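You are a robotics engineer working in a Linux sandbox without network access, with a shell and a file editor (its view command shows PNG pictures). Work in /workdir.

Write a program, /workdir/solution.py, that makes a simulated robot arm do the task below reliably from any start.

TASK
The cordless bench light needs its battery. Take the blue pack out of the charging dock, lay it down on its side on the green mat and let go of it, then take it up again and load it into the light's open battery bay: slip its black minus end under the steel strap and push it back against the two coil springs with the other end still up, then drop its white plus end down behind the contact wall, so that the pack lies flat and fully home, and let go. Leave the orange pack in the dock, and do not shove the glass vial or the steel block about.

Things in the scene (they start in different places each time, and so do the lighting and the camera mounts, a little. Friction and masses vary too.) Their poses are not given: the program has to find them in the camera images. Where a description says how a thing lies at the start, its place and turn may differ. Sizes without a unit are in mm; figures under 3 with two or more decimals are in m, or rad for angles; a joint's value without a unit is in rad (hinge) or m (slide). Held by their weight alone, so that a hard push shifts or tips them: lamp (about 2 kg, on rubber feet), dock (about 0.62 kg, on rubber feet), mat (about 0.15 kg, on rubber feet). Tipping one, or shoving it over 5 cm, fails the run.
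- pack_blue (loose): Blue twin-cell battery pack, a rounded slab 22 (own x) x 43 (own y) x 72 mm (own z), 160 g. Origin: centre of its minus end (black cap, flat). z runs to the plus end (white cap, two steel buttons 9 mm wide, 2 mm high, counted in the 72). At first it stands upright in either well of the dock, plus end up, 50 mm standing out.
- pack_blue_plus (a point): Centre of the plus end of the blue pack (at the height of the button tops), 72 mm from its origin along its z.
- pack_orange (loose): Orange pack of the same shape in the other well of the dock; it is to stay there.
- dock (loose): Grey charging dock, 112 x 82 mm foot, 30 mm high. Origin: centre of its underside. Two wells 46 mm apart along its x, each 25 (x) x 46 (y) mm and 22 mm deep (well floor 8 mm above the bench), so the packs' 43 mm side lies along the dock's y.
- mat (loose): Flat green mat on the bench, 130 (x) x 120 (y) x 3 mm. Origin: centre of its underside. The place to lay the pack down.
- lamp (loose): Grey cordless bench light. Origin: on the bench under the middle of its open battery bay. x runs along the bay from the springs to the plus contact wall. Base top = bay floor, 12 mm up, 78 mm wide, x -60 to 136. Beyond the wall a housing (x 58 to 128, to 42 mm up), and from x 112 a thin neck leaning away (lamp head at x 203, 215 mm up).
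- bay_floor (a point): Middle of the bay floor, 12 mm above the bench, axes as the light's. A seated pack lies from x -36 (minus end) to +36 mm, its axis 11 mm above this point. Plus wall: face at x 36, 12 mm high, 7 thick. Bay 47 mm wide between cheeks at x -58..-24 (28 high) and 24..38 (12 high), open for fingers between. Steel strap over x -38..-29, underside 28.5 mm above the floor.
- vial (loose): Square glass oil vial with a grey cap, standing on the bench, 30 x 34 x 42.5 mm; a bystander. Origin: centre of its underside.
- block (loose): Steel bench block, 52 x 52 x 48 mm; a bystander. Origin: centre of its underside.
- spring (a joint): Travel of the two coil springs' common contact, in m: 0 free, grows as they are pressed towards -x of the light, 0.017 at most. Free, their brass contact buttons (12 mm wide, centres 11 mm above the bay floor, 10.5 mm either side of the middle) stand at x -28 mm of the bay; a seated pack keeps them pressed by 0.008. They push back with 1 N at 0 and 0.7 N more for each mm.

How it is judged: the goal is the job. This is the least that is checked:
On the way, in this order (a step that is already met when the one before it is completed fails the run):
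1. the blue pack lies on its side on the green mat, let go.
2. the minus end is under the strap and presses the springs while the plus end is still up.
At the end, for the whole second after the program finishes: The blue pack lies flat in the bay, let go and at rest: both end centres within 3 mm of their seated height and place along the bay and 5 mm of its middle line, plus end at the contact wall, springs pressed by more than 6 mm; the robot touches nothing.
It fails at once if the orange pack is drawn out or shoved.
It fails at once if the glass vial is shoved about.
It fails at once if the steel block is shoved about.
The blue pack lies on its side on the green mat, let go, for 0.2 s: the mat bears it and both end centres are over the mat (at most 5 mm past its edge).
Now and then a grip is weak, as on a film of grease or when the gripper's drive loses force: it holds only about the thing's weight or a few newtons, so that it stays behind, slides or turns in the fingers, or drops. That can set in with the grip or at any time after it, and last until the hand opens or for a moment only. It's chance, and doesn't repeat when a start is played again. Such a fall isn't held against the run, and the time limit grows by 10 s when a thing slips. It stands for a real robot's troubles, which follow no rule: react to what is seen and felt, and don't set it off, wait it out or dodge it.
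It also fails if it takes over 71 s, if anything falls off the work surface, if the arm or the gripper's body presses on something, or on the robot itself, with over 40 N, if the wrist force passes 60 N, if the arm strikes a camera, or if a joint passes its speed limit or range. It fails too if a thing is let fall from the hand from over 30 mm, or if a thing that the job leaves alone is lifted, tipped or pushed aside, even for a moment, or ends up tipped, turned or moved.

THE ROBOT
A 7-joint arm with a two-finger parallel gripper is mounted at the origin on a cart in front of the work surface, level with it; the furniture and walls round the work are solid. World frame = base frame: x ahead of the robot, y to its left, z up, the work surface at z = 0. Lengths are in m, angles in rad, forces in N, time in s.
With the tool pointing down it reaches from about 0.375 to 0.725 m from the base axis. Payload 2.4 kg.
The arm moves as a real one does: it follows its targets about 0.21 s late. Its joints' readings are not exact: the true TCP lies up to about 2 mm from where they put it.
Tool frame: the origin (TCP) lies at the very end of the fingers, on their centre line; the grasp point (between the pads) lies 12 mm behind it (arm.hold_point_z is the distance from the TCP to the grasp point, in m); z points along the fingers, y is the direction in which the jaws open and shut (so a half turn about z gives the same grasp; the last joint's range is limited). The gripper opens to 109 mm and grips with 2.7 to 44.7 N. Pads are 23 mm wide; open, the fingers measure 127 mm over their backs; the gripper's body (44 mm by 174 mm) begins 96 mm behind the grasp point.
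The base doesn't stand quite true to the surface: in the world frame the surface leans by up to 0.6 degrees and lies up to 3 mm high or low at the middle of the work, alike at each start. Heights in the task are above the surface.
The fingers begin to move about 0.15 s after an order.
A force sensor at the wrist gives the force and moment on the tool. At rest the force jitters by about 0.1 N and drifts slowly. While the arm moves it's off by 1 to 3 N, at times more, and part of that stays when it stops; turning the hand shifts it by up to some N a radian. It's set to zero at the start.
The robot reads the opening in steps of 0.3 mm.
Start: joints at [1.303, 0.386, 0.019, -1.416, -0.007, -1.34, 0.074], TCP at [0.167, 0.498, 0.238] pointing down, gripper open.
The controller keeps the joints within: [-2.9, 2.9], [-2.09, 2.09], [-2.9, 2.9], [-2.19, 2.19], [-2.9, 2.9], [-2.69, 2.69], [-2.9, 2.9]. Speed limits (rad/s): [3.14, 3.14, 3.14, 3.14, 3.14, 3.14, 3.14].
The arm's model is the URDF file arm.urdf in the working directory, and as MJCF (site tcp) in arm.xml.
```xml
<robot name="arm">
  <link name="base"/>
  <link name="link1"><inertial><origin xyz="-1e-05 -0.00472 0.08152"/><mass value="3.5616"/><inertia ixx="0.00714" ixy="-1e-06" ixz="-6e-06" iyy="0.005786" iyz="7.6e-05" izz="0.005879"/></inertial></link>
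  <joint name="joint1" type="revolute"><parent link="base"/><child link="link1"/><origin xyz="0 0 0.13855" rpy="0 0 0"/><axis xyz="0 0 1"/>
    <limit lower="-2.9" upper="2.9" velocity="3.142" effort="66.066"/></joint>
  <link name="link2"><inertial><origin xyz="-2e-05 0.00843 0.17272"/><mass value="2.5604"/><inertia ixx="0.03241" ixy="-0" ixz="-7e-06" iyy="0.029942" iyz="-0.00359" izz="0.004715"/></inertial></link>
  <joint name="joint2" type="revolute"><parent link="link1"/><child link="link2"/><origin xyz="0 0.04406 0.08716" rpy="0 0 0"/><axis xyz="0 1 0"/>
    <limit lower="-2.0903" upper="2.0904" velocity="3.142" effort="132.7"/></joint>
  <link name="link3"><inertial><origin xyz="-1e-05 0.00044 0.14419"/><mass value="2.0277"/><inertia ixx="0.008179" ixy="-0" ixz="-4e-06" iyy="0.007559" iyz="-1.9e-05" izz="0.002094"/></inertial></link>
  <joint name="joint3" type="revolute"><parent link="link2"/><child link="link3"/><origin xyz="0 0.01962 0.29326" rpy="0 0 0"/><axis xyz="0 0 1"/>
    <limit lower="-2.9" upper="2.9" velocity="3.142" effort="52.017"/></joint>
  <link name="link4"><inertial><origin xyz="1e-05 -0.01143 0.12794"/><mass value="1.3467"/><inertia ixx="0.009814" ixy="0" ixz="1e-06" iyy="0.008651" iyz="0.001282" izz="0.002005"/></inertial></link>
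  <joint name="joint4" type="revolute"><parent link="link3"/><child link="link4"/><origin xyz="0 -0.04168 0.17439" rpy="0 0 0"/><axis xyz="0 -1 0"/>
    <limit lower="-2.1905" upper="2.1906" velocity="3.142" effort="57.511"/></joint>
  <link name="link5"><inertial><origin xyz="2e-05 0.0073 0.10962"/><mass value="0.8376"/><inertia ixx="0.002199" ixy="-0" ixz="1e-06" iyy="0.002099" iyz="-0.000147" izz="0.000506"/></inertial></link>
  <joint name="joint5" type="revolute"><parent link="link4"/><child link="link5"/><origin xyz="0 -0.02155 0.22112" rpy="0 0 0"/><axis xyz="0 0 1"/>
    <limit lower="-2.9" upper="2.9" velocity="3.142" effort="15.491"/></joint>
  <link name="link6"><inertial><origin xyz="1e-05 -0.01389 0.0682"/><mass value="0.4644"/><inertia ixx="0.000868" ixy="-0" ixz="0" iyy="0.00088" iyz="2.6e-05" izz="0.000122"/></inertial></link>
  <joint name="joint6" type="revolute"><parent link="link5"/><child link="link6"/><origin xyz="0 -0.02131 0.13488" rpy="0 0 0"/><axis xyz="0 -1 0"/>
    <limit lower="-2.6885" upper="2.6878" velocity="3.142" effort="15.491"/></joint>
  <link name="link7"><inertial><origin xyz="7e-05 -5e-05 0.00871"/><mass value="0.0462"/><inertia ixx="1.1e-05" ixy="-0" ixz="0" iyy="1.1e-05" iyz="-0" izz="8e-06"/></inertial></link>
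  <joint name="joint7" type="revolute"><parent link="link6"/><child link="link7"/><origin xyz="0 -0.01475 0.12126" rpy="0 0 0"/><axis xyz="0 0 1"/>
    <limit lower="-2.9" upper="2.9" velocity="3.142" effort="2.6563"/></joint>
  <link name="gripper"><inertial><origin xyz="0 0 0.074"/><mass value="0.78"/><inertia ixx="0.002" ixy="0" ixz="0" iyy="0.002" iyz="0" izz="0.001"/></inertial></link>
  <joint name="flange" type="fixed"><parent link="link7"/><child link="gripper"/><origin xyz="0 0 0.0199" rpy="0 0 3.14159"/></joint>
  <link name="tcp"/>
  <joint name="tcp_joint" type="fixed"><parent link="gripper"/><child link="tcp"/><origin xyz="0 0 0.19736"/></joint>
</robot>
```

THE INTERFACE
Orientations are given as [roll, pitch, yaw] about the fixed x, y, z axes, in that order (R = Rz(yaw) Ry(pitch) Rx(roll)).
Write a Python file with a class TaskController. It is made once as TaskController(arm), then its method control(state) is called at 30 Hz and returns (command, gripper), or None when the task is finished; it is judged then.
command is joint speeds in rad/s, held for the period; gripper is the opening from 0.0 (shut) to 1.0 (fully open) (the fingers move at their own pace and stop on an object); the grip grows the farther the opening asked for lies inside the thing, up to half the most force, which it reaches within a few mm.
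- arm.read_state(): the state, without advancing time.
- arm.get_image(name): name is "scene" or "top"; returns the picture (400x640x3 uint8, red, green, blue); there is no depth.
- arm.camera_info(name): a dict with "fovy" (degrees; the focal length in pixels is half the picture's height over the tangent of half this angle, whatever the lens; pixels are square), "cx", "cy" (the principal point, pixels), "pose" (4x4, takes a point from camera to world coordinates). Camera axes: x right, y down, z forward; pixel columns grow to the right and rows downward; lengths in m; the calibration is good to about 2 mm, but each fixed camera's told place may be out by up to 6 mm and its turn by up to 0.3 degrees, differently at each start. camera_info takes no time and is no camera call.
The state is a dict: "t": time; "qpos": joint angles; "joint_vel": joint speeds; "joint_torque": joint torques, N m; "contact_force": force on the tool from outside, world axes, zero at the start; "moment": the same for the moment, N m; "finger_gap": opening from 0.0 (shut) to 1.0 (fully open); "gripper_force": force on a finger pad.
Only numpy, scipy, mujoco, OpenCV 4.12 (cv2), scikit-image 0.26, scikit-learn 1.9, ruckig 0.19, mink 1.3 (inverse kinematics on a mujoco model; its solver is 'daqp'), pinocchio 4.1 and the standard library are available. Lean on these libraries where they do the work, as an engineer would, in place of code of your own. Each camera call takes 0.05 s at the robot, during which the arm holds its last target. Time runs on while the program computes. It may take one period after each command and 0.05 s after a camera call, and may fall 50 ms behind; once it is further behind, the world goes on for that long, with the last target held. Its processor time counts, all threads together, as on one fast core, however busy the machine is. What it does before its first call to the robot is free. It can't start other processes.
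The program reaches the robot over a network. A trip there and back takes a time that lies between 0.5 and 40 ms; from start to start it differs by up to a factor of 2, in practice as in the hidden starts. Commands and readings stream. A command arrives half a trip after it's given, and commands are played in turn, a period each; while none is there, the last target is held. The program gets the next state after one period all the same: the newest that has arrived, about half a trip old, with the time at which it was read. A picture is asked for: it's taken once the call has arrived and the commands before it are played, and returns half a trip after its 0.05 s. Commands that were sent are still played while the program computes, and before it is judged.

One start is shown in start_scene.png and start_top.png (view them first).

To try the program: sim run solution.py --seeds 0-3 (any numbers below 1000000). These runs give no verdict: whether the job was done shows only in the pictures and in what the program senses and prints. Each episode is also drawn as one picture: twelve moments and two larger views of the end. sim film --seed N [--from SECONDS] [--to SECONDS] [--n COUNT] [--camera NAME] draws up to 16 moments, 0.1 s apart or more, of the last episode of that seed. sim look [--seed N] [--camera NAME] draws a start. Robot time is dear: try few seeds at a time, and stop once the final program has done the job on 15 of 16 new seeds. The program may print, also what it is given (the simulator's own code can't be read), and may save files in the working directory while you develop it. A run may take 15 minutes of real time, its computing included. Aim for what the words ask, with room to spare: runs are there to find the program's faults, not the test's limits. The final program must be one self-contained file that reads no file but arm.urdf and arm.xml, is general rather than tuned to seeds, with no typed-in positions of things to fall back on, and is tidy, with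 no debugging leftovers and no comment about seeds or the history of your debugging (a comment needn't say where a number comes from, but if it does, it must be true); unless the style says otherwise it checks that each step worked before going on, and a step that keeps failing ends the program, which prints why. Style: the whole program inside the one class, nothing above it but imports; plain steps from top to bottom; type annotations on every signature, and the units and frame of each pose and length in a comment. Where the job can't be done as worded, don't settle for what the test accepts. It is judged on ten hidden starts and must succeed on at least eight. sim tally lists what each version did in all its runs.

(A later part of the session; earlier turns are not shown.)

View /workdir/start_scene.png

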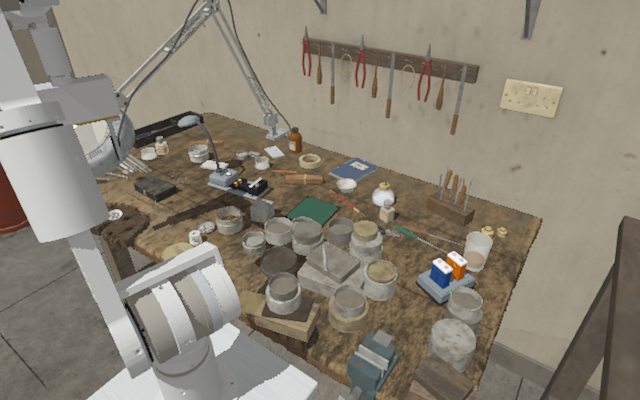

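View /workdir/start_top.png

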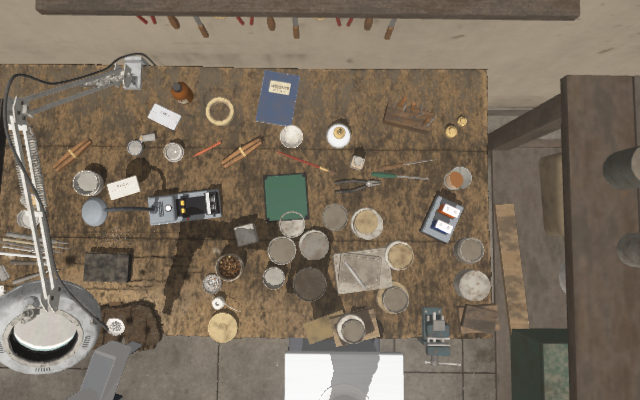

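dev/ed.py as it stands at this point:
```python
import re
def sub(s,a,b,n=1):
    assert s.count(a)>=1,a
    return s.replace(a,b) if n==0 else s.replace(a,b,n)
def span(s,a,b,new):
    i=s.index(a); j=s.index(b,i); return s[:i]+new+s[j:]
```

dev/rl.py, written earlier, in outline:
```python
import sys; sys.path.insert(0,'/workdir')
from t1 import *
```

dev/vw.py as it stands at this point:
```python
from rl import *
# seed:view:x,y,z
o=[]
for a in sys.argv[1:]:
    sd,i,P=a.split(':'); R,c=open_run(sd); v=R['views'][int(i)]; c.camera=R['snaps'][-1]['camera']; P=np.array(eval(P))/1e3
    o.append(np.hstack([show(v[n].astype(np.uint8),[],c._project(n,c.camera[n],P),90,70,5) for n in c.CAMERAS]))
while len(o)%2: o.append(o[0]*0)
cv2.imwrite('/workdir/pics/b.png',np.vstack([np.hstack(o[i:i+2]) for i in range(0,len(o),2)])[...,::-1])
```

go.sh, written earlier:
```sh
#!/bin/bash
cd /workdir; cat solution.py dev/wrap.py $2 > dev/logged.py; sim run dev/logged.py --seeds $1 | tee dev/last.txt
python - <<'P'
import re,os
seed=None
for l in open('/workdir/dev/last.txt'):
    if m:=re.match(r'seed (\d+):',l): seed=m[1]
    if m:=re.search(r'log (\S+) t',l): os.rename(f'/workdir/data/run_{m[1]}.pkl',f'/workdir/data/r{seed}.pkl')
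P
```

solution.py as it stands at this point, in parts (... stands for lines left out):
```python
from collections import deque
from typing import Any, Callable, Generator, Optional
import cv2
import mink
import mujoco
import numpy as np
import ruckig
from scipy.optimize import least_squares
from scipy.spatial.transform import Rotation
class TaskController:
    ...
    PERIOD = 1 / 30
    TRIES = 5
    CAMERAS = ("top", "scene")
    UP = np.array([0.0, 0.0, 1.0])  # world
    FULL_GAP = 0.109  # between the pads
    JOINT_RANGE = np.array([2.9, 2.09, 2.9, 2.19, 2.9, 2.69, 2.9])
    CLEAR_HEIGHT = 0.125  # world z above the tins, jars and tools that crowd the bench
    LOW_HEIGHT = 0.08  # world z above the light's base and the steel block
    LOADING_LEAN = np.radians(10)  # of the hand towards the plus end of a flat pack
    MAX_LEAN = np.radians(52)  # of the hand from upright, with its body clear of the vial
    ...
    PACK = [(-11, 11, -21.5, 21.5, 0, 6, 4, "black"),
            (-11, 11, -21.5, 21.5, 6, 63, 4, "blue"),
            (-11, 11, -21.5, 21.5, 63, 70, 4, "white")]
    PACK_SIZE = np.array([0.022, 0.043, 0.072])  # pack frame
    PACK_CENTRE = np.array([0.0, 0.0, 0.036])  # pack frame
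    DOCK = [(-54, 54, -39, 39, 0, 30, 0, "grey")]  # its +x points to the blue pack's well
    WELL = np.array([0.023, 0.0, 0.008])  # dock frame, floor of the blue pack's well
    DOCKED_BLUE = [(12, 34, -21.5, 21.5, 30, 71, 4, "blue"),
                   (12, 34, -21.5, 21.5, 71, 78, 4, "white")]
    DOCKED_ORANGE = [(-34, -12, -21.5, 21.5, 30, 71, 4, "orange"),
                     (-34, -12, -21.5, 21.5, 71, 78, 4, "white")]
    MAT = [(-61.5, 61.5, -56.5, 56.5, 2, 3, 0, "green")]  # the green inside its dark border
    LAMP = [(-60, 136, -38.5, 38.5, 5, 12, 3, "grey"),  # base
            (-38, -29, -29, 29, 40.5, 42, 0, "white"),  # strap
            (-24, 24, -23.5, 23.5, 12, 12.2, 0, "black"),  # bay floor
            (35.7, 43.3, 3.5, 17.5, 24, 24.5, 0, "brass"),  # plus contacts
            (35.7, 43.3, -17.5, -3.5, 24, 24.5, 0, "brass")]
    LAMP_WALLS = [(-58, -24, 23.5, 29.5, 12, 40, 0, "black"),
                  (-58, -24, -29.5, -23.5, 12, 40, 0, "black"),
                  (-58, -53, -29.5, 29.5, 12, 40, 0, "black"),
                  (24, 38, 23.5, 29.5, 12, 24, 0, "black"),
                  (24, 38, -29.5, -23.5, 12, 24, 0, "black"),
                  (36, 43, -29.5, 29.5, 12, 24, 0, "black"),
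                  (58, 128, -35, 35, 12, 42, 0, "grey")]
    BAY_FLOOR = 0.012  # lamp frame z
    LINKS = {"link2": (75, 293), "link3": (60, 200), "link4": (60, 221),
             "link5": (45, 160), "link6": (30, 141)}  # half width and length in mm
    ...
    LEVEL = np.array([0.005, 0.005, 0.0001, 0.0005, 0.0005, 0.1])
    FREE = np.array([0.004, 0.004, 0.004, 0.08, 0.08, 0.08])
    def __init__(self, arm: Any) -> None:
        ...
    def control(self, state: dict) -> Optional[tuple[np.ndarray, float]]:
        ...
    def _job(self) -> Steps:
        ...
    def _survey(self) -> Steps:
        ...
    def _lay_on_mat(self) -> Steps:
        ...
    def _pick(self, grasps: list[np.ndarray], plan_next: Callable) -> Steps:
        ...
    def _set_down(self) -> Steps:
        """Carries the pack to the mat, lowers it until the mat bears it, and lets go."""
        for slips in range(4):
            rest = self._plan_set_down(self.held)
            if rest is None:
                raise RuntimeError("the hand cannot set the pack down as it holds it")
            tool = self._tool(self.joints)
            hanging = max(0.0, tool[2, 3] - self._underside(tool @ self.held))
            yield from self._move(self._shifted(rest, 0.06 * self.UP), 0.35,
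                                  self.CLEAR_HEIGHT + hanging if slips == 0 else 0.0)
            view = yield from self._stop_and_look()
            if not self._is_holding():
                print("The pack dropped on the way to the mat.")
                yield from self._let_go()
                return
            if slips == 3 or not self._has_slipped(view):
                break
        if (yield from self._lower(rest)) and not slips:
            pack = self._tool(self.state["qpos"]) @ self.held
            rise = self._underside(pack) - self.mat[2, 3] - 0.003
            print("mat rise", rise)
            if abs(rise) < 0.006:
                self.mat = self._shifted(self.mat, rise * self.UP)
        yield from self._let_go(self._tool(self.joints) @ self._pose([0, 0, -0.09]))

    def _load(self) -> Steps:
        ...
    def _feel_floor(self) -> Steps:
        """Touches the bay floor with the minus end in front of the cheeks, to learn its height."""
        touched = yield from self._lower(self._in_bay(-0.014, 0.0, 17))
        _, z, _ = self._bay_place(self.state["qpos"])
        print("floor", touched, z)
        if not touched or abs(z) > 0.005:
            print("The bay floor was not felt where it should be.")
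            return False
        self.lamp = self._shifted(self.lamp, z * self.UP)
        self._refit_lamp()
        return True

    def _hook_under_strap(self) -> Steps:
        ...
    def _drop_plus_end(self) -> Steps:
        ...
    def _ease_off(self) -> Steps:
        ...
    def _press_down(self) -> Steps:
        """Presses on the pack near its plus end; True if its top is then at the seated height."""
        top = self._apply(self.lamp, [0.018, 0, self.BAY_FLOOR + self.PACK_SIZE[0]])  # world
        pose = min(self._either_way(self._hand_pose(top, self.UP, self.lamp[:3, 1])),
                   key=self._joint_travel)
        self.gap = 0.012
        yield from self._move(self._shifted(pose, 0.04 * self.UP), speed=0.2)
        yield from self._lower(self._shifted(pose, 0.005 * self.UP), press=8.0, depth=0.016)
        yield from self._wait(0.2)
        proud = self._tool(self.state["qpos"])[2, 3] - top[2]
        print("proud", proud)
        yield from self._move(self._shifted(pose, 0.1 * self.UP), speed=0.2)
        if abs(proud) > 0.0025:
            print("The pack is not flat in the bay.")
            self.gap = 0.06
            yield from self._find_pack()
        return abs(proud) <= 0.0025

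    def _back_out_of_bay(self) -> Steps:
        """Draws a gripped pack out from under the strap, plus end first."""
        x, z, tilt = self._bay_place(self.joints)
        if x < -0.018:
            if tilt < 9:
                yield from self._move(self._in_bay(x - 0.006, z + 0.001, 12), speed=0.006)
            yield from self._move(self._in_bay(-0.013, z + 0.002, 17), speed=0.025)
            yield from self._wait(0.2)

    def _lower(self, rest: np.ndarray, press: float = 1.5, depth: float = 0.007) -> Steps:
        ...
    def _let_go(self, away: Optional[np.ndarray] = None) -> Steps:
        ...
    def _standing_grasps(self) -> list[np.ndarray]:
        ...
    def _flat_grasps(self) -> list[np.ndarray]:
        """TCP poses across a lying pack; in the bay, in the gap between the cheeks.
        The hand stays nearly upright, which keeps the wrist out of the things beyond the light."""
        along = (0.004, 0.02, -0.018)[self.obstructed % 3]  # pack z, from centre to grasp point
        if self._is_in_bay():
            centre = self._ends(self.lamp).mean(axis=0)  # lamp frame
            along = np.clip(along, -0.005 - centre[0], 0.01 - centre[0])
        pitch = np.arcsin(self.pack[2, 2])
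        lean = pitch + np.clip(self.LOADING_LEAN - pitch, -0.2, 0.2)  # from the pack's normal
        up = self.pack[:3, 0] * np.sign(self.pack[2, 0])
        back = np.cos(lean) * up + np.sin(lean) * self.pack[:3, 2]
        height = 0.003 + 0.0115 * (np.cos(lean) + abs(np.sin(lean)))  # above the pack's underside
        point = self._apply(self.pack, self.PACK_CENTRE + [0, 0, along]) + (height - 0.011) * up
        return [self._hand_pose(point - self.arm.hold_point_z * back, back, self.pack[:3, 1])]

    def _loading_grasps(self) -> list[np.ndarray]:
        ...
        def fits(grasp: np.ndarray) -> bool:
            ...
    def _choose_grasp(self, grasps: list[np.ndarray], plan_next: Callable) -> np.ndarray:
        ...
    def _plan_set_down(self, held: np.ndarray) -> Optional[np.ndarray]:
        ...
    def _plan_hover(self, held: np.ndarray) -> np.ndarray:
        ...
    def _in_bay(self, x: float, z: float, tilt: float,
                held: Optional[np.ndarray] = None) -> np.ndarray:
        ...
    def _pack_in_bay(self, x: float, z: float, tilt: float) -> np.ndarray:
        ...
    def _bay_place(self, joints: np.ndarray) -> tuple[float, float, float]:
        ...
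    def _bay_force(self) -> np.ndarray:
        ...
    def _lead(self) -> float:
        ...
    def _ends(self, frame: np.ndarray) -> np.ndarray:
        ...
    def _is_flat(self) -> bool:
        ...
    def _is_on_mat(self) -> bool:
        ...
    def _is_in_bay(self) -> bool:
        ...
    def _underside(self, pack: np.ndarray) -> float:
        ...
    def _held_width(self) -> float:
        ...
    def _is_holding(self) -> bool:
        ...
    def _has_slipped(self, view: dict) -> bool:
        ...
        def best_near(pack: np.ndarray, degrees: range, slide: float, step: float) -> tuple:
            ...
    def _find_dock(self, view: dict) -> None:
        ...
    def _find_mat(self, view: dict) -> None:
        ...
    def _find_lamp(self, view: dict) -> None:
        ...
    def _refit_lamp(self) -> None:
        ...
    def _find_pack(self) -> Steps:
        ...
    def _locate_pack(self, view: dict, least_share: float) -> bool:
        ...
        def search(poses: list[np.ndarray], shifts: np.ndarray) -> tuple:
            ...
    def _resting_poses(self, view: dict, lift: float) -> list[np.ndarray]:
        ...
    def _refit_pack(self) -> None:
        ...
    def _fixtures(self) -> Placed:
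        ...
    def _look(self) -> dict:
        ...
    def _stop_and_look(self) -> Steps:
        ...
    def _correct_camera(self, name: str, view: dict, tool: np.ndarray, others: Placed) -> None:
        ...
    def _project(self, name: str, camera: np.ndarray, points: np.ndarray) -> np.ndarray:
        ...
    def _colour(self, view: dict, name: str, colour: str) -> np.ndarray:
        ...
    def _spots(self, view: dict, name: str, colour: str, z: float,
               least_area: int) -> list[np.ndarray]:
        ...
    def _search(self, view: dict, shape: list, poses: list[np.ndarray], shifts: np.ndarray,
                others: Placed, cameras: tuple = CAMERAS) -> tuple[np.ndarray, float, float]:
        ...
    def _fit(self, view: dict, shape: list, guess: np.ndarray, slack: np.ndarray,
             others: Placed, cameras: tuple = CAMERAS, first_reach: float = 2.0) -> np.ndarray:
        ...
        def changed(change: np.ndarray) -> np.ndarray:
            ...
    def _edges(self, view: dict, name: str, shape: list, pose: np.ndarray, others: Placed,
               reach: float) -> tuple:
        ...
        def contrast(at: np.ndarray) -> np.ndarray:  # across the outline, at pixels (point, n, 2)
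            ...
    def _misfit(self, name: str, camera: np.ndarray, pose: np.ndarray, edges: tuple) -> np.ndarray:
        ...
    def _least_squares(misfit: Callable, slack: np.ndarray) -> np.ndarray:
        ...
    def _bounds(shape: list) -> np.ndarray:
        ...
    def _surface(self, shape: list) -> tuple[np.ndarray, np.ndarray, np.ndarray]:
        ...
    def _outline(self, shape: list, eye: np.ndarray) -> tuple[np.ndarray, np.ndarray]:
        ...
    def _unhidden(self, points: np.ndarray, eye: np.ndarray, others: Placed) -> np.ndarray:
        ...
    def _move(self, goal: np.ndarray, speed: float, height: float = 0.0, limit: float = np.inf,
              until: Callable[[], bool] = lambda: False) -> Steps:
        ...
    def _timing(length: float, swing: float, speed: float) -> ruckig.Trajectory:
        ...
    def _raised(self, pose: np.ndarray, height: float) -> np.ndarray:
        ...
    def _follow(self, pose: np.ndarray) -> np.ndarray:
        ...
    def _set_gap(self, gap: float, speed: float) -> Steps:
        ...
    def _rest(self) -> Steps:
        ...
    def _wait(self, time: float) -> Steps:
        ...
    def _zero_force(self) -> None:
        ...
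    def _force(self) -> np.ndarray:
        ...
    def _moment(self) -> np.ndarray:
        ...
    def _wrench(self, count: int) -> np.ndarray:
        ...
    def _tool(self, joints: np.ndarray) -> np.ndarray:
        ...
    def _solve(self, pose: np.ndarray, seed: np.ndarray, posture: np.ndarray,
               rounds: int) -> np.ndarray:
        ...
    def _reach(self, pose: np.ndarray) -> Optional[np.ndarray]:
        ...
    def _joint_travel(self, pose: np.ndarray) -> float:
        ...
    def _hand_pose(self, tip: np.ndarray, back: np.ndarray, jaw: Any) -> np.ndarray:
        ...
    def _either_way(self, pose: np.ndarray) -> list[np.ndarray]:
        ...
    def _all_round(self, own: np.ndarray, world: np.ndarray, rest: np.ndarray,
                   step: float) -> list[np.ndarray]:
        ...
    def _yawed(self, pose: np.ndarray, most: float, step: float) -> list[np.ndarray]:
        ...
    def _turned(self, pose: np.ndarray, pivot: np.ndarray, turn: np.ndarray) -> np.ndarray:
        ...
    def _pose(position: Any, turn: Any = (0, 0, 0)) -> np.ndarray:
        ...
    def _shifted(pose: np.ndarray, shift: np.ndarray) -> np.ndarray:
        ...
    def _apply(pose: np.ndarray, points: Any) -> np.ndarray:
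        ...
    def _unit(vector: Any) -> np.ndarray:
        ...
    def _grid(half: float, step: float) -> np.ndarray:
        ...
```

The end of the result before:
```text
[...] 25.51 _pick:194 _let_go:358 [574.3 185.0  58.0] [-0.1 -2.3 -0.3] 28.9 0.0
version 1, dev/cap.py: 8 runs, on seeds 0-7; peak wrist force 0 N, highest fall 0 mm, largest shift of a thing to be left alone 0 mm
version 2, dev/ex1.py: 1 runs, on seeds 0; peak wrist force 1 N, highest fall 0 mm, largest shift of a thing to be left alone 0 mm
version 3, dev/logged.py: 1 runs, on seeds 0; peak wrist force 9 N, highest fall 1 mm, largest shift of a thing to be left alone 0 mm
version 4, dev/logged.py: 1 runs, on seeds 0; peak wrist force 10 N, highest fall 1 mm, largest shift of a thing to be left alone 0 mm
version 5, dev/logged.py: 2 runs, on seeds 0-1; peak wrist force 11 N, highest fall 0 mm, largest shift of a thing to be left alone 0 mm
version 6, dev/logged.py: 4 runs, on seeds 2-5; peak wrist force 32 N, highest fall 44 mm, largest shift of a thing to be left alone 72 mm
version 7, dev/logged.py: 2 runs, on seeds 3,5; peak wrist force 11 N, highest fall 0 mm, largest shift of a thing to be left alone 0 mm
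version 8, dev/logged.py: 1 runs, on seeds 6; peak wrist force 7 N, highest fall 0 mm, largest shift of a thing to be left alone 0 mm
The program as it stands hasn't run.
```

```bash
cd /workdir && cat > dev/e5.py <<'E'
from ed import *
s=open('/workdir/solution.py').read()
s=span(s,'''        """TCP poses across a lying pack; in the bay''','''        pitch = np.arcsin(self.pack[2, 2])''','''        """TCP poses across a lying pack. The hand stays nearly upright, which keeps the wrist
        out of the things beyond the light."""
        along = (0.004, 0.02, -0.018)[self.obstructed % 3]  # pack z, from centre to grasp point
        spare = 0.003  # from the pack's underside up to the fingertips
        if self._is_in_bay():  # between the cheeks, or above the low ones
            along, spare = 0.004, 0.006 + 0.002 * min(self.obstructed, 2)
''')
s=sub(s,"height = 0.003 + 0.0115 * (np.cos(lean) + abs(np.sin(lean)))  # above the pack's underside","height = spare + 0.0115 * (np.cos(lean) + abs(np.sin(lean)))  # of the grasp point")
open('/workdir/solution.py','w').write(s)
E
cd dev && python e5.py && cd .. && sed -i 's/tmax=69.5/tmax=80/' dev/wrap.py
(cat dev/loose.py; echo "WHERE='_drop_plus_end'; DELAY=0.2; OFF=0.15; LAST=99"; cat <<'E'
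_B3=TaskController
class TaskController(_B3):
    def _load(s):
        h=yield from super()._load(); print('felt home',h); return False
E
) > dev/x.py; dev/go.sh 7 dev/x.py 2>&1 | tail -40; python dev/sum.py 7;  python dev/rl.py 7 steps | tail -42
```

```text
seed 7: ran (81.32 s, 1.94 s of it while the program computed)
  peaks (forces smoothed over 0.04 s; joint_speed as a share of its limit): {'wrist_N': 11.93, 'joint_speed': 0.74}
  printed:
    slip? 0.999 0.896
    mat rise 0.004601252800212371
    finds [(-37, 0.13), (70, 0.89)] [-171. -107.   19. -229. -149.   19.]
    slip? 0.916 0.907
    floor True 0.004363067989517726
    push 60 7.239138571144695 -0.00043609749275087817 [ 7.23913857 -1.1611795   3.22062545]
    loosened 33.8167
    The plus end did not go down behind the wall. 16 0.0009953946466956572 11.083930463389077 0.008990604132209666 [ 4.49371488 -0.93796013  3.13140857]
    felt home False
    finds [(53, 0.86)] [-16.  -2.  23.  54.  -2.  40.]
    slip? 1.047 0.865
    floor True -0.0003814260313457461
    push 63 7.215883982828403 0.001517490271262592 [ 7.21588398 -1.28551797  3.33957218]
    down 54 0.00022882570754899703 1.3637970556384564 -0.001222038784429752 [ 9.36595226 -0.97123591  7.02200173]
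    wall True -0.03667495525139008 -0.03833004613343184 [2.83187864 1.74493102 7.57714099]
    felt home True
    finds [(44, 0.84), (40, 0.82), (49, 0.87)] [-38.  -2.  23.  34.  -2.  27.]
    proud -0.00260006609069114
    The pack is not flat in the bay.
    finds [(43, 0.83), (41, 0.83), (51, 0.9)] [-38.  -2.  23.  34.  -2.  27.]
    slip? 0.969 0.872
    floor True -0.002657815850219611
    log 0.47921 t 80.0
seed 7 drawn, picture: /workdir/pics/film_21_7.png
1 run
7 lamp slid [0.0 0.0] orange [-0.1 -0.0] mat [-0.0 -0.0] torque res [3.7 6.6 1.9 2.6] lamp [494.1 421.0] maxq [1.8 2.3] q4 -0.86
25.02 _load:1103 _load:227 [588.0 202.0  57.6] [-0.9 -1.4 -1.7] 43.0 22.3
27.52 _load:1103 _load:229 [498.1 449.4  67.8] [-0.0  0.4 -1.8] 43.0 22.3
27.99 _load:1103 _load:238 [498.3 449.9  65.7] [-0.0 -0.1 -1.7] 43.0 22.3
33.58 _load:1103 _load:239 [494.8 423.4  32.8] [2.3 7.1 1.6] 43.0 22.2
34.12 _load:1103 _load:240 [492.6 418.3  30.6] [0.0 0.2 1.9] 43.2 0.8
35.92 _find_pack:566 _stop_and_look:661 [495.6 426.2 118.7] [-0.1  0.5  0.3] 62.9 0.0
36.38 _pick:161 _move:900 [495.1 426.6 128.5] [-0.1  0.1 -0.0] 62.9 0.0
37.85 _pick:164 _stop_and_look:661 [498.8 440.6  79.9] [-0.0 -0.1 -0.0] 62.9 0.0
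38.32 _pick:167 _move:900 [499.7 441.5  74.6] [-0.1  0.1  0.3] 62.9 0.0
39.52 _pick:172 _rest:937 [499.6 441.1  37.2] [ 0.0 -0.1 -0.1] 62.9 0.0
39.98 _pick:175 _set_gap:932 [499.6 441.3  34.6] [-0.1 -0.0  0.2] 62.9 0.0
40.72 _pick:175 _set_gap:933 [498.9 441.5  34.4] [-1.5 -0.6  2.0] 43.0 22.3
41.02 _pick:187 _move:900 [498.9 441.5  34.4] [-1.4 -0.5  2.1] 43.0 22.4
42.08 _pick:189 _wait:946 [499.5 441.4  75.9] [-0.1 -0.2 -1.4] 43.0 22.3
42.22 _load:1103 _load:227 [499.6 441.2  78.2] [-0.0 -0.2 -1.7] 43.0 22.3
43.98 _load:1103 _load:229 [497.8 446.8  73.5] [-0.1  0.3 -1.7] 43.0 22.3
44.45 _load:1103 _load:238 [498.6 446.4  72.6] [-0.0 -0.0 -1.5] 43.0 22.3
50.53 _load:1103 _load:239 [494.8 420.6  35.0] [2.3 7.0 1.6] 43.0 22.3
53.33 _load:1103 _load:240 [494.4 421.6  25.8] [-1.5  2.9  5.7] 43.0 22.4
55.17 _find_pack:566 _stop_and_look:661 [497.2 425.1 122.7] [-0.2 -0.3  0.0] 62.9 0.0
55.8 _press_down:322 _move:900 [494.1 427.3 131.4] [ 0.1  0.1 -0.1] 62.9 0.0
57.1 _press_down:323 _lower:346 [497.8 435.7  85.3] [-0.3 -0.1  0.2] 11.9 0.0
57.93 _press_down:323 _lower:347 [496.9 438.5  53.5] [ 0.5 -0.1 -0.1] 11.9 0.0
58.23 _press_down:323 _lower:349 [497.5 438.0  50.5] [-0.3  0.0 -0.0] 11.9 0.0
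60.57 _press_down:323 _lower:352 [497.6 437.9  36.6] [-2.2 -1.5  9.2] 11.9 4.6
60.6 _press_down:324 _wait:946 [497.6 437.9  36.6] [-2.7 -1.6 10.2] 11.9 5.1
60.8 _press_down:327 _move:900 [497.6 437.9  36.6] [-2.1 -0.9 10.0] 11.9 5.0
61.73 _press_down:331 _find_pack:566 [497.7 438.0 127.3] [-0.1 -0.4 -0.3] 11.9 0.0
62.23 _pick:161 _move:900 [497.4 437.8 138.8] [ 0.2  0.1 -0.2] 56.1 0.0
64.14 _pick:164 _stop_and_look:661 [494.4 420.5  73.0] [ 0.1 -0.1 -0.7] 62.9 0.0
64.61 _pick:167 _move:900 [496.1 420.4  67.4] [-0.2 -0.0 -0.0] 62.9 0.0
65.87 _pick:172 _rest:937 [495.9 420.4  30.0] [ 0.1  0.3 -0.2] 62.9 0.0
66.33 _pick:175 _set_gap:932 [496.0 420.5  27.4] [-0.1  0.0 -0.3] 62.9 0.0
67.07 _pick:175 _set_gap:933 [494.3 420.6  27.2] [-2.8  2.2  0.5] 43.0 22.3
67.37 _pick:184 _back_out_of_bay:339 [494.3 420.6  27.2] [-2.9  2.1  0.6] 43.0 22.3
69.57 _pick:184 _back_out_of_bay:340 [494.7 417.6  35.5] [ 1.5  7.2 -2.3] 43.0 22.3
71.13 _pick:184 _back_out_of_bay:341 [496.8 438.3  37.0] [ 0.1 -0.3 -1.7] 43.0 22.3
71.33 _pick:187 _move:900 [497.4 439.9  37.5] [ 0.0 -0.1 -1.7] 43.0 22.3
72.4 _pick:189 _wait:946 [497.5 441.5  79.5] [-0.1 -0.2 -1.8] 43.0 22.3
72.53 _load:1103 _load:227 [497.6 441.2  81.8] [-0.5 -0.3 -1.9] 43.0 22.3
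73.83 _load:1103 _load:229 [498.6 446.1  73.3] [-0.1  0.3 -1.8] 43.0 22.3
74.3 _load:1103 _load:238 [498.8 446.2  72.4] [-0.1  0.1 -1.7] 43.0 22.3
```

```bash
cd /workdir && python dev/rl.py 7 steps | sed -n 8,16p; python dev/rl.py 7 t 12.8 15.6 3; python dev/rl.py 7 fits; cat > dev/zz.py <<'E'
from rl import *
for sd in sys.argv[1:]:
    R,c=open_run(sd); V=R['views']
    for i,v in enumerate(V):
        if v.get('holding'):
            c.camera=v['camera']; P=v['tool']@v['held']
            Q=c._fit(v,c.PACK,P,c.FREE,[],c.CAMERAS,3.0); Q=c._fit(v,c.PACK,Q,c.FREE,[],c.CAMERAS,2.0)
            print(sd,i,round(v['t'],1),'centre d',(c._apply(Q,c.PACK_CENTRE)-c._apply(P,c.PACK_CENTRE))*1e3,'pitch',np.degrees(P[2,2]).round(1),np.degrees(Q[2,2]).round(1),'err',v['err']*1e3,'dock z',round(v['dock'][2,3]*1e3,1),'mat z',round(v['mat'][2,3]*1e3,1))
E
python dev/zz.py 2 3 4 5 6 7
```

```text
7.5 _lay_on_mat:149 _pick:187 [ 481.1 -244.9   65.1] [-0.1 -0.8  0.0] 43.0 22.3
8.57 _lay_on_mat:149 _pick:189 [ 481.1 -245.1  106.5] [ 0.1 -0.8 -1.8] 43.0 22.3
8.7 _lay_on_mat:150 _set_down:207 [ 481.1 -245.0  108.9] [ 0.1 -1.1 -2.3] 43.0 22.3
11.5 _lay_on_mat:150 _set_down:209 [591.6 190.0  89.4] [ 0.0 -0.1 -2.0] 43.0 22.3
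11.97 _lay_on_mat:150 _set_down:216 [594.3 190.8  80.3] [-0.1 -0.3 -1.5] 43.0 22.3
14.26 _lay_on_mat:150 _set_down:222 [594.6 190.7  23.7] [-0.5 -0.6  0.8] 43.0 22.3
16.02 _lay_on_mat:151 _find_pack:566 [621.6 125.9  74.7] [-0.8 -0.7  1.2] 62.9 0.0
17.16 _pick:161 _move:900 [623.2 123.5  79.2] [-0.1 -0.5  0.3] 62.9 0.0
20.66 _pick:164 _stop_and_look:661 [585.7 202.9  63.1] [-0.7 -1.3 -0.7] 62.9 0.0
12.86 ['_lower:346'] [594.9 191.7  57.0] e [ -0.4  -0.6 -18.5] F [-0.3  0.1 -1.5] M [-75.3 -32.9   1.2] 43.0 22.3
12.96 ['_lower:346'] [594.7 191.7  49.1] e [ -0.2  -0.5 -17.6] F [-0.6  0.2 -0.9] M [-75.0 -32.9   2.6] 43.0 22.3
13.06 ['_lower:346'] [594.7 191.4  41.3] e [ -0.1  -0.3 -14.2] F [-0.4 -0.7 -1.1] M [-76.4 -33.9   1.1] 43.0 22.3
13.16 ['_lower:346'] [594.6 191.2  34.5] e [-0.1 -0.1 -8.9] F [-0.4 -0.3 -1.7] M [-77.2 -33.4   0.9] 43.0 22.3
13.26 ['_lower:346'] [594.6 191.1  29.9] e [-0.0  0.0 -4.3] F [ 0.1 -0.1 -1.8] M [-77.4 -33.1   0.8] 43.0 22.3
13.36 ['_lower:347'] [594.6 191.0  27.5] e [-0.1  0.1 -1.9] F [-0.1 -0.5 -1.5] M [-76.7 -33.3   1.1] 43.0 22.3
13.46 ['_lower:347'] [594.7 191.0  26.4] e [-0.1  0.1 -0.9] F [ 0.0 -0.3 -1.5] M [-75.9 -32.2   1.3] 43.0 22.3
13.56 ['_lower:347'] [594.7 191.0  26.0] e [-0.2  0.1 -0.4] F [-0.1 -0.4 -1.4] M [-76.2 -32.8   1.5] 43.0 22.3
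13.66 ['_lower:349'] [594.7 191.0  25.8] e [-0.1  0.1 -0.3] F [-0.2 -0.3 -1.3] M [-76.5 -32.4   0.8] 43.0 22.3
13.76 ['_lower:349'] [594.7 191.0  25.7] e [-0.1  0.1 -0.4] F [-0.1 -0.5 -1.4] M [-75.5 -33.0   1.9] 43.0 22.3
13.86 ['_lower:349'] [594.6 191.0  25.6] e [-0.1  0.1 -0.8] F [-0.2 -0.3 -1.4] M [-76.7 -32.1   0.5] 43.0 22.3
13.96 ['_lower:349'] [594.6 191.0  25.3] e [-0.1  0.1 -1.3] F [-0.2 -0.4 -1.3] M [-74.7 -33.3   1.1] 43.0 22.3
14.06 ['_lower:349'] [594.6 191.0  24.9] e [-0.1  0.1 -1.6] F [-0.1 -0.3 -1.4] M [-76.2 -32.7   0.4] 43.0 22.3
14.16 ['_lower:349'] [594.6 191.0  24.4] e [-0.1  0.1 -2.0] F [-0.2 -0.6 -0.4] M [-59.5 -26.8   1.5] 43.0 22.3
14.26 ['_let_go:357'] [594.6 190.9  24.1] e [-0.0  0.0  0.1] F [-0.5 -0.6  0.8] M [-34.1 -14.2   4.3] 43.0 22.3
14.36 ['_let_go:358'] [594.6 190.9  24.0] e [-0.0  0.1  0.2] F [-0.4 -0.5  1.0] M [-25.7  -9.5   4.8] 43.0 22.3
14.46 ['_let_go:358'] [594.6 190.9  24.0] e [-0.0  0.1  0.2] F [-0.4 -0.4  1.0] M [-26.5  -9.2   5.4] 43.0 22.3
14.56 ['_let_go:358'] [594.6 190.9  24.0] e [-0.0  0.1  0.2] F [-0.3 -0.4  1.0] M [-26.4 -10.0   5.4] 43.0 22.3
14.66 ['_let_go:358'] [594.6 190.9  24.0] e [-0.0  0.1  0.2] F [-0.4 -0.3  1.0] M [-25.7  -9.1   4.7] 43.0 22.3
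14.76 ['_let_go:358'] [594.7 190.8  23.8] e [-0.0  0.2  0.4] F [-0.5 -0.2  0.4] M [-45.2 -16.5   3.5] 44.4 0.0
14.86 ['_set_gap:933'] [594.7 190.7  23.8] e [-0.1  0.2  0.4] F [-0.4 -0.4  0.6] M [-47.2 -17.6   3.9] 51.3 0.0
14.96 ['_set_gap:933'] [594.7 190.7  23.8] e [-0.1  0.2  0.4] F [-0.1 -0.6  0.4] M [-46.2 -19.5   2.4] 59.1 0.0
15.06 ['_set_gap:933'] [594.8 190.7  23.8] e [-0.1  0.2  0.4] F [-0.1 -0.5  0.3] M [-46.6 -21.0   0.8] 62.6 0.0
15.16 ['_let_go:362'] [594.8 190.7  23.8] e [-0.0  0.1  0.6] F [-0.0 -0.4  0.2] M [-48.3 -21.3   1.1] 62.9 0.0
15.26 ['_let_go:362'] [594.7 190.7  23.8] e [ 1.0 -2.4  2.7] F [-0.1 -0.5  0.2] M [-47.0 -20.2   2.3] 62.9 0.0
15.36 ['_let_go:362'] [594.3 190.7  24.0] e [  4.8 -10.1   9.0] F [ 0.1 -0.4  0.2] M [-46.9 -21.0   1.3] 62.9 0.0
15.46 ['_let_go:362'] [594.6 189.4  26.4] e [ 10.0 -21.4  17.3] F [-0.2  0.9 -0.3] M [-44.9 -19.1   0.7] 62.9 0.0
15.56 ['_let_go:362'] [597.9 182.2  32.1] e [ 12.9 -28.7  23.9] F [-0.8  0.1 -0.2] M [-45.6 -20.7   0.3] 62.9 0.0
2.6 0 4 [ 504.0 -245.9    1.4] x [-57.0   5.4  -0.0] z [-0.0 -0.0 57.3] d [-1.2  0.5  1.4]
2.6 0 1 [594.5 191.2   1.4] x [-55.0  16.0   0.0] z [ 0.0  0.0 57.3] d [-1.9 -0.1 -0.0]
2.6 1 2 [493.8 423.1   1.4] x [ 9.5 56.5  0.0] z [-0.0 -0.0 57.3] d [-0.8 -1.1 -0.0]
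4.8 0 3 [ 480.0 -244.5   11.2] x [-57.0   5.4  -0.0] z [-0.0 -0.0 57.3] d [-1.1 -0.7  1.8]
17.2 4 3 [572.2 237.1  20.0] x [ -0.0   0.0 -57.3] z [ 23.8 -52.1  -0.0] d [ 0.7  0.1 -0.0]
21.1 4 3 [572.3 237.1  20.0] x [ -0.0   0.0 -57.3] z [ 23.7 -52.2  -0.0] d [ 0.1  0.0 -0.0]
28.0 1 2 [493.9 421.2   1.4] x [ 9.6 56.5  0.0] z [-0.0 -0.0 57.3] d [ 0.2 -1.9 -0.0]
30.2 1 2 [493.9 420.4   5.7] x [ 9.6 56.5  0.0] z [-0.0 -0.0 57.3] d [-0.0 -0.8 -0.0]
36.4 7 2 [494.1 420.3   5.7] x [ 9.8 56.5  0.0] z [-0.0 -0.0 57.3] d [ 0.2 -0.1 -0.0]
44.5 7 2 [494.2 420.3   5.7] x [ 9.8 56.5  0.0] z [-0.0 -0.0 57.3] d [ 0.1 -0.0 -0.0]
47.1 7 2 [494.2 420.3   5.3] x [ 9.8 56.5  0.0] z [-0.0 -0.0 57.3] d [ 0.0  0.1 -0.0]
55.8 10 2 [494.2 420.3   5.3] x [ 9.9 56.4  0.0] z [-0.0 -0.0 57.3] d [-0.0  0.0 -0.0]
62.2 11 2 [494.1 420.5   5.3] x [ 9.8 56.5  0.0] z [-0.0 -0.0 57.3] d [-0.1  0.1 -0.0]
74.3 11 2 [494.1 420.5   5.3] x [ 9.8 56.5  0.0] z [-0.0 -0.0 57.3] d [-0.0  0.0 -0.0]
77.2 11 2 [494.1 421.0   2.7] x [ 9.8 56.5  0.0] z [-0.0 -0.0 57.3] d [ 0.0  0.5 -0.0]
2 3 11.1 centre d [-0.0  0.2 -0.4] pitch 0.1 -0.4 err [-0.2  0.2 -0.4] dock z 3.0 mat z 3.0
2 6 25.8 centre d [ 3.2  0.9 -3.8] pitch 8.0 4.7 err [ 0.5 -0.2  0.2] dock z 3.0 mat z 5.4
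3 3 11.9 centre d [ 0.9  1.5 -1.9] pitch 3.0 0.1 err [ 0.4 -0.1 -0.1] dock z 4.0 mat z 3.9
3 6 28.4 centre d [-2.3 -0.5  3.3] pitch 8.0 14.8 err [ 0.4 -0.2 -0.0] dock z 4.0 mat z 4.1
4 3 11.3 centre d [ 0.7 -0.6 -1.4] pitch 0.1 0.3 err [-0.4  0.2 -0.1] dock z 3.2 mat z 3.2
4 6 25.9 centre d [ 0.8 -1.3 -2.5] pitch 8.0 7.0 err [ 0.1 -0.2  0.1] dock z 3.2 mat z 5.1
5 3 12.0 centre d [-1.3 -0.2  1.9] pitch 3.0 0.1 err [-0.1  0.2 -0.2] dock z 4.0 mat z 4.0
5 6 28.5 centre d [ 0.4 -1.7 -2.5] pitch 8.0 4.9 err [0.3 0.1 0.1] dock z 4.0 mat z 5.0
6 3 12.1 centre d [ 0.4 -0.4 -1.5] pitch 3.0 2.2 err [ 0.0  0.3 -0.3] dock z 2.4 mat z 2.4
6 8 36.8 centre d [ 1.5 -0.3 -3.4] pitch 8.0 5.9 err [ 0.1 -0.1  0.0] dock z 2.4 mat z 5.5
6 11 54.0 centre d [ 1.2  1.0 -2.6] pitch 0.0 -0.7 err [-0.0  0.1  0.2] dock z 2.4 mat z 5.5
6 14 68.4 centre d [-0.7  0.4 -0.8] pitch 8.0 8.8 err [ 0.2 -0.1 -0.0] dock z 2.4 mat z 5.3
7 3 12.0 centre d [ 1.6 -0.6 -3.3] pitch 3.0 4.1 err [ 0.3  0.2 -0.4] dock z 1.4 mat z 1.4
7 6 28.0 centre d [ 1.3 -0.7 -4.2] pitch 8.0 5.2 err [ 0.2 -0.1  0.1] dock z 1.4 mat z 6.0
7 9 44.5 centre d [ 2.3  1.7 -4.9] pitch 8.0 5.2 err [ 0.1 -0.0  0.2] dock z 1.4 mat z 6.0
7 13 74.3 centre d [ 2.7  3.5 -4.5] pitch 8.0 2.6 err [-0.0 -0.1  0.0] dock z 1.4 mat z 6.0
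```

```bash
cd /workdir && python dev/rl.py 7 t 58.8 60.9 3; python dev/vw.py 7:10:494,420,25 7:11:494,420,25 7:7:494,420,25
```

View /workdir/pics/b.png

```text
58.87 ['_lower:349'] [497.4 437.9  48.4] e [-0.2  0.2 -1.8] F [-0.0 -0.1  0.1] M [ 0.3 -0.5 -0.4] 11.9 0.0
58.97 ['_lower:349'] [497.4 437.9  47.7] e [-0.2  0.2 -1.8] F [-0.3  0.2 -0.1] M [-0.4  0.4 -0.2] 11.9 0.0
59.07 ['_lower:349'] [497.4 437.9  46.9] e [-0.2  0.2 -1.8] F [-0.1  0.2  0.1] M [0.2 0.8 0.6] 11.9 0.0
59.17 ['_lower:349'] [497.4 437.9  46.1] e [-0.1  0.2 -1.8] F [-0.1  0.1  0.1] M [ 0.0  0.8 -0.6] 11.9 0.0
59.27 ['_lower:349'] [497.4 437.9  45.3] e [-0.2  0.2 -1.9] F [-0.1 -0.0  0.2] M [0.5 0.5 0.2] 11.9 0.0
59.37 ['_lower:349'] [497.4 437.9  44.5] e [-0.2  0.2 -1.8] F [-0.2 -0.0  0.2] M [-0.4  0.6  0.1] 11.9 0.0
59.47 ['_lower:349'] [497.4 437.9  43.7] e [-0.2  0.2 -1.9] F [-0.2 -0.2  0.2] M [0.7 0.6 0.3] 11.9 0.0
59.57 ['_lower:349'] [497.4 437.9  42.9] e [-0.1  0.1 -1.8] F [-0.3 -0.0  0.5] M [0.6 1.3 0.1] 11.9 0.0
59.67 ['_lower:349'] [497.4 437.9  42.1] e [-0.2  0.2 -1.9] F [-0.2  0.3  0.3] M [ 0.4  0.2 -0.0] 11.9 0.0
59.77 ['_lower:349'] [497.4 437.9  41.3] e [-0.2  0.1 -1.9] F [ 0.0 -0.1  0.1] M [ 0.5 -0.2  0.3] 11.9 0.0
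59.87 ['_lower:349'] [497.4 437.9  40.5] e [-0.2  0.2 -1.9] F [-0.2  0.1  0.4] M [0.5 0.0 0.2] 11.9 0.0
59.97 ['_lower:349'] [497.4 437.9  39.7] e [-0.1  0.1 -1.9] F [-0.1  0.1  0.0] M [-0.3  0.2  0.3] 11.9 0.0
60.07 ['_lower:349'] [497.4 437.9  38.9] e [-0.2  0.2 -1.9] F [-0.0 -0.1 -0.1] M [ 0.5 -0.4 -0.5] 11.9 0.0
60.17 ['_lower:349'] [497.5 437.9  38.1] e [-0.2  0.2 -1.9] F [-0.0 -0.3  0.3] M [-0.4 -0.4  0.0] 11.9 0.0
60.27 ['_lower:349'] [497.4 437.9  37.3] e [-0.2  0.2 -1.9] F [ 0.0  0.1 -0.1] M [-1.0 -0.1  0.6] 11.9 0.0
60.37 ['_lower:349'] [497.4 437.9  36.8] e [-0.2  0.2 -2.2] F [-0.7 -0.1  3.0] M [-5.3 16.6  0.2] 11.9 1.6
60.47 ['_lower:349'] [497.5 437.9  36.8] e [-0.2  0.2 -2.9] F [-1.4 -0.8  6.5] M [-19.8  41.3   0.9] 11.9 3.2
60.57 ['_press_down:323'] [497.5 437.9  36.7] e [0.0 0.0 0.0] F [-2.2 -1.5  9.2] M [-30.8  62.0   1.7] 11.9 4.6
60.67 ['_press_down:324'] [497.5 437.9  36.7] e [-0.0 -0.0  0.0] F [-2.8 -1.5 10.5] M [-34.4  71.4   2.4] 11.9 5.2
60.77 ['_press_down:324'] [497.5 437.9  36.7] e [0.0 0.0 0.0] F [-2.4 -1.1 10.3] M [-24.2  63.4   1.5] 11.9 5.1
60.87 ['_press_down:327'] [497.4 437.9  36.7] e [0.0 0.0 0.8] F [-1.8 -0.5  9.8] M [-13.1  51.6   0.4] 11.9 4.9
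```

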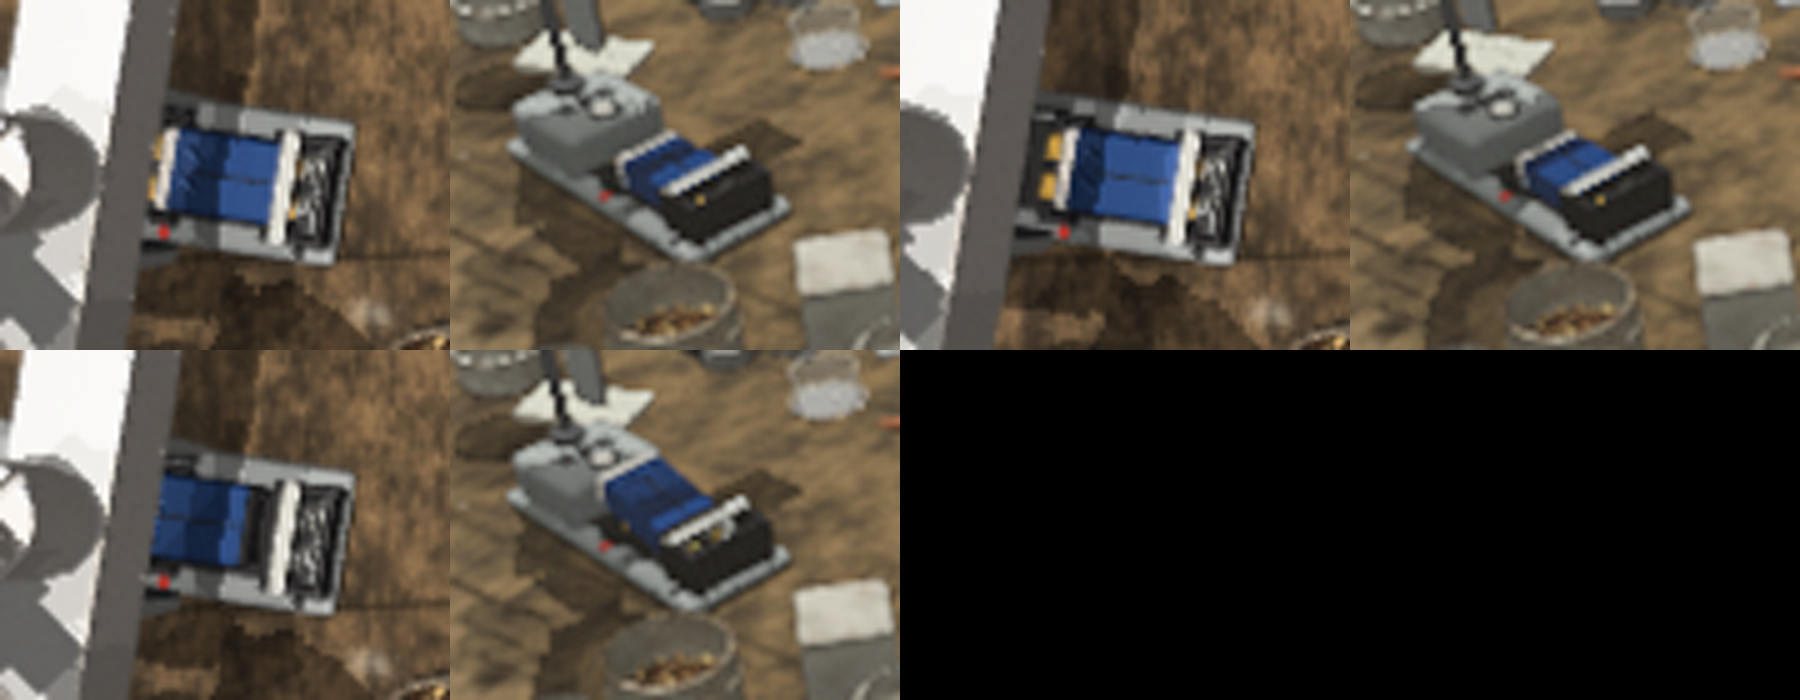

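```bash
cd /workdir && cat > dev/e6.py <<'E'
from ed import *
s=open('/workdir/solution.py').read()
s=sub(s,'''            if abs(rise) < 0.006:
                self.mat = self._shifted(self.mat, rise * self.UP)
''','''            if abs(rise) < 0.007:  # half is put down to the bench, half to the pack's seat in the hand
                self.mat = self._shifted(self.mat, rise / 2 * self.UP)
                self.lamp = self._shifted(self.lamp, rise / 2 * self.UP)
''')
s=span(s,'''        if abs(proud) > 0.0025:''','''    def _back_out_of_bay''','''        if -0.006 < proud < 0.002:
            return True
        print("The pack is not flat in the bay.")
        self.gap = 0.06
        yield from self._find_pack()
        return False

''')
s=sub(s,"if not touched or abs(z) > 0.005:","if not touched or abs(z) > 0.006:")
open('/workdir/solution.py','w').write(s)
E
cd dev && python e6.py && cd .. 
(cat dev/loose.py; echo "WHERE='_set_down'; DELAY=0.6; OFF=0.12; LAST=99") > dev/x.py; dev/go.sh 8 dev/x.py 2>&1 | tail -40; python dev/sum.py 8;  python dev/rl.py 8 steps | sed -n 8,40p
```

```text
seed 8: ran (53.59 s, 3.7 s of it while the program computed)
  peaks (forces smoothed over 0.04 s; joint_speed as a share of its limit): {'wrist_N': 20.55, 'joint_speed': 0.73}
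  printed:
    loosened 9.4167
    slip? 2.801 0.237
    The pack has slipped in the fingers.
    slip? 3.044 0.254
    The pack has slipped in the fingers.
    slip? 1.976 0.153
    The pack has slipped in the fingers.
    finds [(-29, 0.22), (29, 0.69), (33, 0.73)] [-242.   30.   25. -192.   82.   25.]
    finds [(-25, 0.26), (37, 0.75), (39, 0.77)] [-240.   28.   25. -195.   84.   25.]
    The fingers met something on the way to the pack.
    finds [(-29, 0.22), (35, 0.73), (40, 0.76)] [-239.   28.   25. -193.   84.   25.]
    The fingers met something on the way to the pack.
    finds [(-29, 0.22), (36, 0.74), (39, 0.76)] [-240.   29.   25. -194.   84.   25.]
    The fingers met something on the way to the pack.
    finds [(-29, 0.22), (36, 0.74), (39, 0.77)] [-240.   29.   25. -194.   84.   25.]
    The fingers met something on the way to the pack.
    finds [(-29, 0.22), (36, 0.74), (39, 0.76)] [-240.   29.   25. -194.   84.   25.]
    Stopped: the pack would not lie on the mat.
    log 0.45344 t 51.7
seed 8 drawn, picture: /workdir/pics/film_22_8.png
1 run
8 lamp slid [ 1.8 -1.6] orange [-0.3  0.0] mat [-1.3 -0.1] torque res [2.9 6.7 2.1 3.0] lamp [507.7 412.7] maxq [1.8 2.2] q4 -0.82
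7.58 _lay_on_mat:149 _pick:187 [ 505.7 -209.4   67.0] [0.2 2.0 1.0] 43.0 22.3
8.65 _lay_on_mat:149 _pick:189 [ 505.8 -209.6  108.5] [ 0.2  2.3 -0.7] 43.0 22.3
8.78 _lay_on_mat:150 _set_down:207 [ 505.7 -209.6  110.9] [ 0.1  2.5 -0.8] 43.0 22.3
11.45 _lay_on_mat:150 _set_down:209 [552.9 186.2  95.9] [ 0.9  0.3 -2.1] 43.0 0.0
11.95 _lay_on_mat:150 _set_down:207 [554.8 187.4  83.0] [ 0.9 -0.2 -1.4] 43.0 0.0
14.22 _lay_on_mat:150 _set_down:209 [559.3 161.2  79.5] [1.9 2.2 1.3] 43.0 0.0
14.68 _lay_on_mat:150 _set_down:207 [560.3 160.3  79.9] [1.4 2.1 0.9] 43.0 0.0
16.93 _lay_on_mat:150 _set_down:209 [561.9 150.2 110.9] [ 1.0  0.8 -0.9] 43.0 0.0
17.6 _lay_on_mat:150 _set_down:207 [563.2 146.7 114.2] [ 0.7 -0.0 -1.6] 43.0 0.0
19.88 _lay_on_mat:150 _set_down:209 [567.9 127.8 112.1] [1.1 2.3 1.2] 43.0 0.0
20.38 _lay_on_mat:150 _set_down:216 [567.3 127.7 109.4] [1.3 1.9 1.3] 43.0 0.0
23.95 _lay_on_mat:150 _set_down:223 [567.3 127.9  42.4] [1.3 1.9 1.2] 43.0 0.0
25.72 _lay_on_mat:151 _find_pack:568 [580.7  60.3  90.7] [1.8 1.4 1.1] 62.9 0.0
26.18 _lay_on_mat:151 _find_pack:575 [581.6  61.0  97.4] [1.3 2.0 1.0] 62.9 0.0
29.02 _lay_on_mat:151 _find_pack:577 [134.2 391.9 234.9] [ 0.4 -0.1  0.1] 62.9 0.0
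29.52 _lay_on_mat:149 _pick:161 [130.5 398.2 237.5] [-0.0 -0.1 -0.2] 62.9 0.0
32.15 _lay_on_mat:149 _pick:164 [487.4 189.2  78.1] [-0.0  1.0  0.2] 91.9 0.0
32.62 _lay_on_mat:149 _pick:167 [488.8 189.7  72.0] [-0.1  1.0  0.8] 91.9 0.0
33.53 _lay_on_mat:149 _pick:170 [488.3 188.8  55.7] [ 3.0  3.4 16.5] 91.9 7.9
34.83 _lay_on_mat:151 _find_pack:568 [489.0 189.2 116.3] [-0.2  1.6  1.5] 91.9 0.0
35.3 _lay_on_mat:149 _pick:161 [488.6 189.3 124.1] [0.2 1.0 0.8] 91.9 0.0
37.69 _lay_on_mat:149 _pick:164 [486.3 190.2  78.6] [0.4 1.7 0.5] 91.9 0.0
38.16 _lay_on_mat:149 _pick:167 [487.7 189.9  71.7] [0.0 1.1 0.8] 91.9 0.0
39.02 _lay_on_mat:149 _pick:170 [487.4 189.9  55.9] [ 3.1  4.2 12.8] 91.9 5.8
40.33 _lay_on_mat:151 _find_pack:568 [487.7 190.1 116.5] [-0.2  1.0  1.1] 91.9 0.0
40.79 _lay_on_mat:149 _pick:161 [487.5 190.0 124.3] [0.2 0.9 0.5] 91.9 0.0
43.12 _lay_on_mat:149 _pick:164 [485.9 190.7  78.6] [0.5 0.9 0.7] 91.9 0.0
43.58 _lay_on_mat:149 _pick:167 [487.5 190.1  71.8] [0.2 1.0 0.8] 91.9 0.0
44.49 _lay_on_mat:149 _pick:170 [486.9 189.4  55.6] [ 2.5  4.9 17.5] 91.9 8.6
45.79 _lay_on_mat:151 _find_pack:568 [487.5 189.9 116.6] [0.0 1.3 1.4] 91.9 0.0
46.26 _lay_on_mat:149 _pick:161 [487.2 189.9 124.4] [0.4 0.9 0.7] 91.9 0.0
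48.54 _lay_on_mat:149 _pick:164 [485.8 190.8  78.6] [0.4 1.1 1.6] 91.9 0.0
49.01 _lay_on_mat:149 _pick:167 [487.4 190.1  71.8] [0.1 0.6 0.9] 91.9 0.0
```

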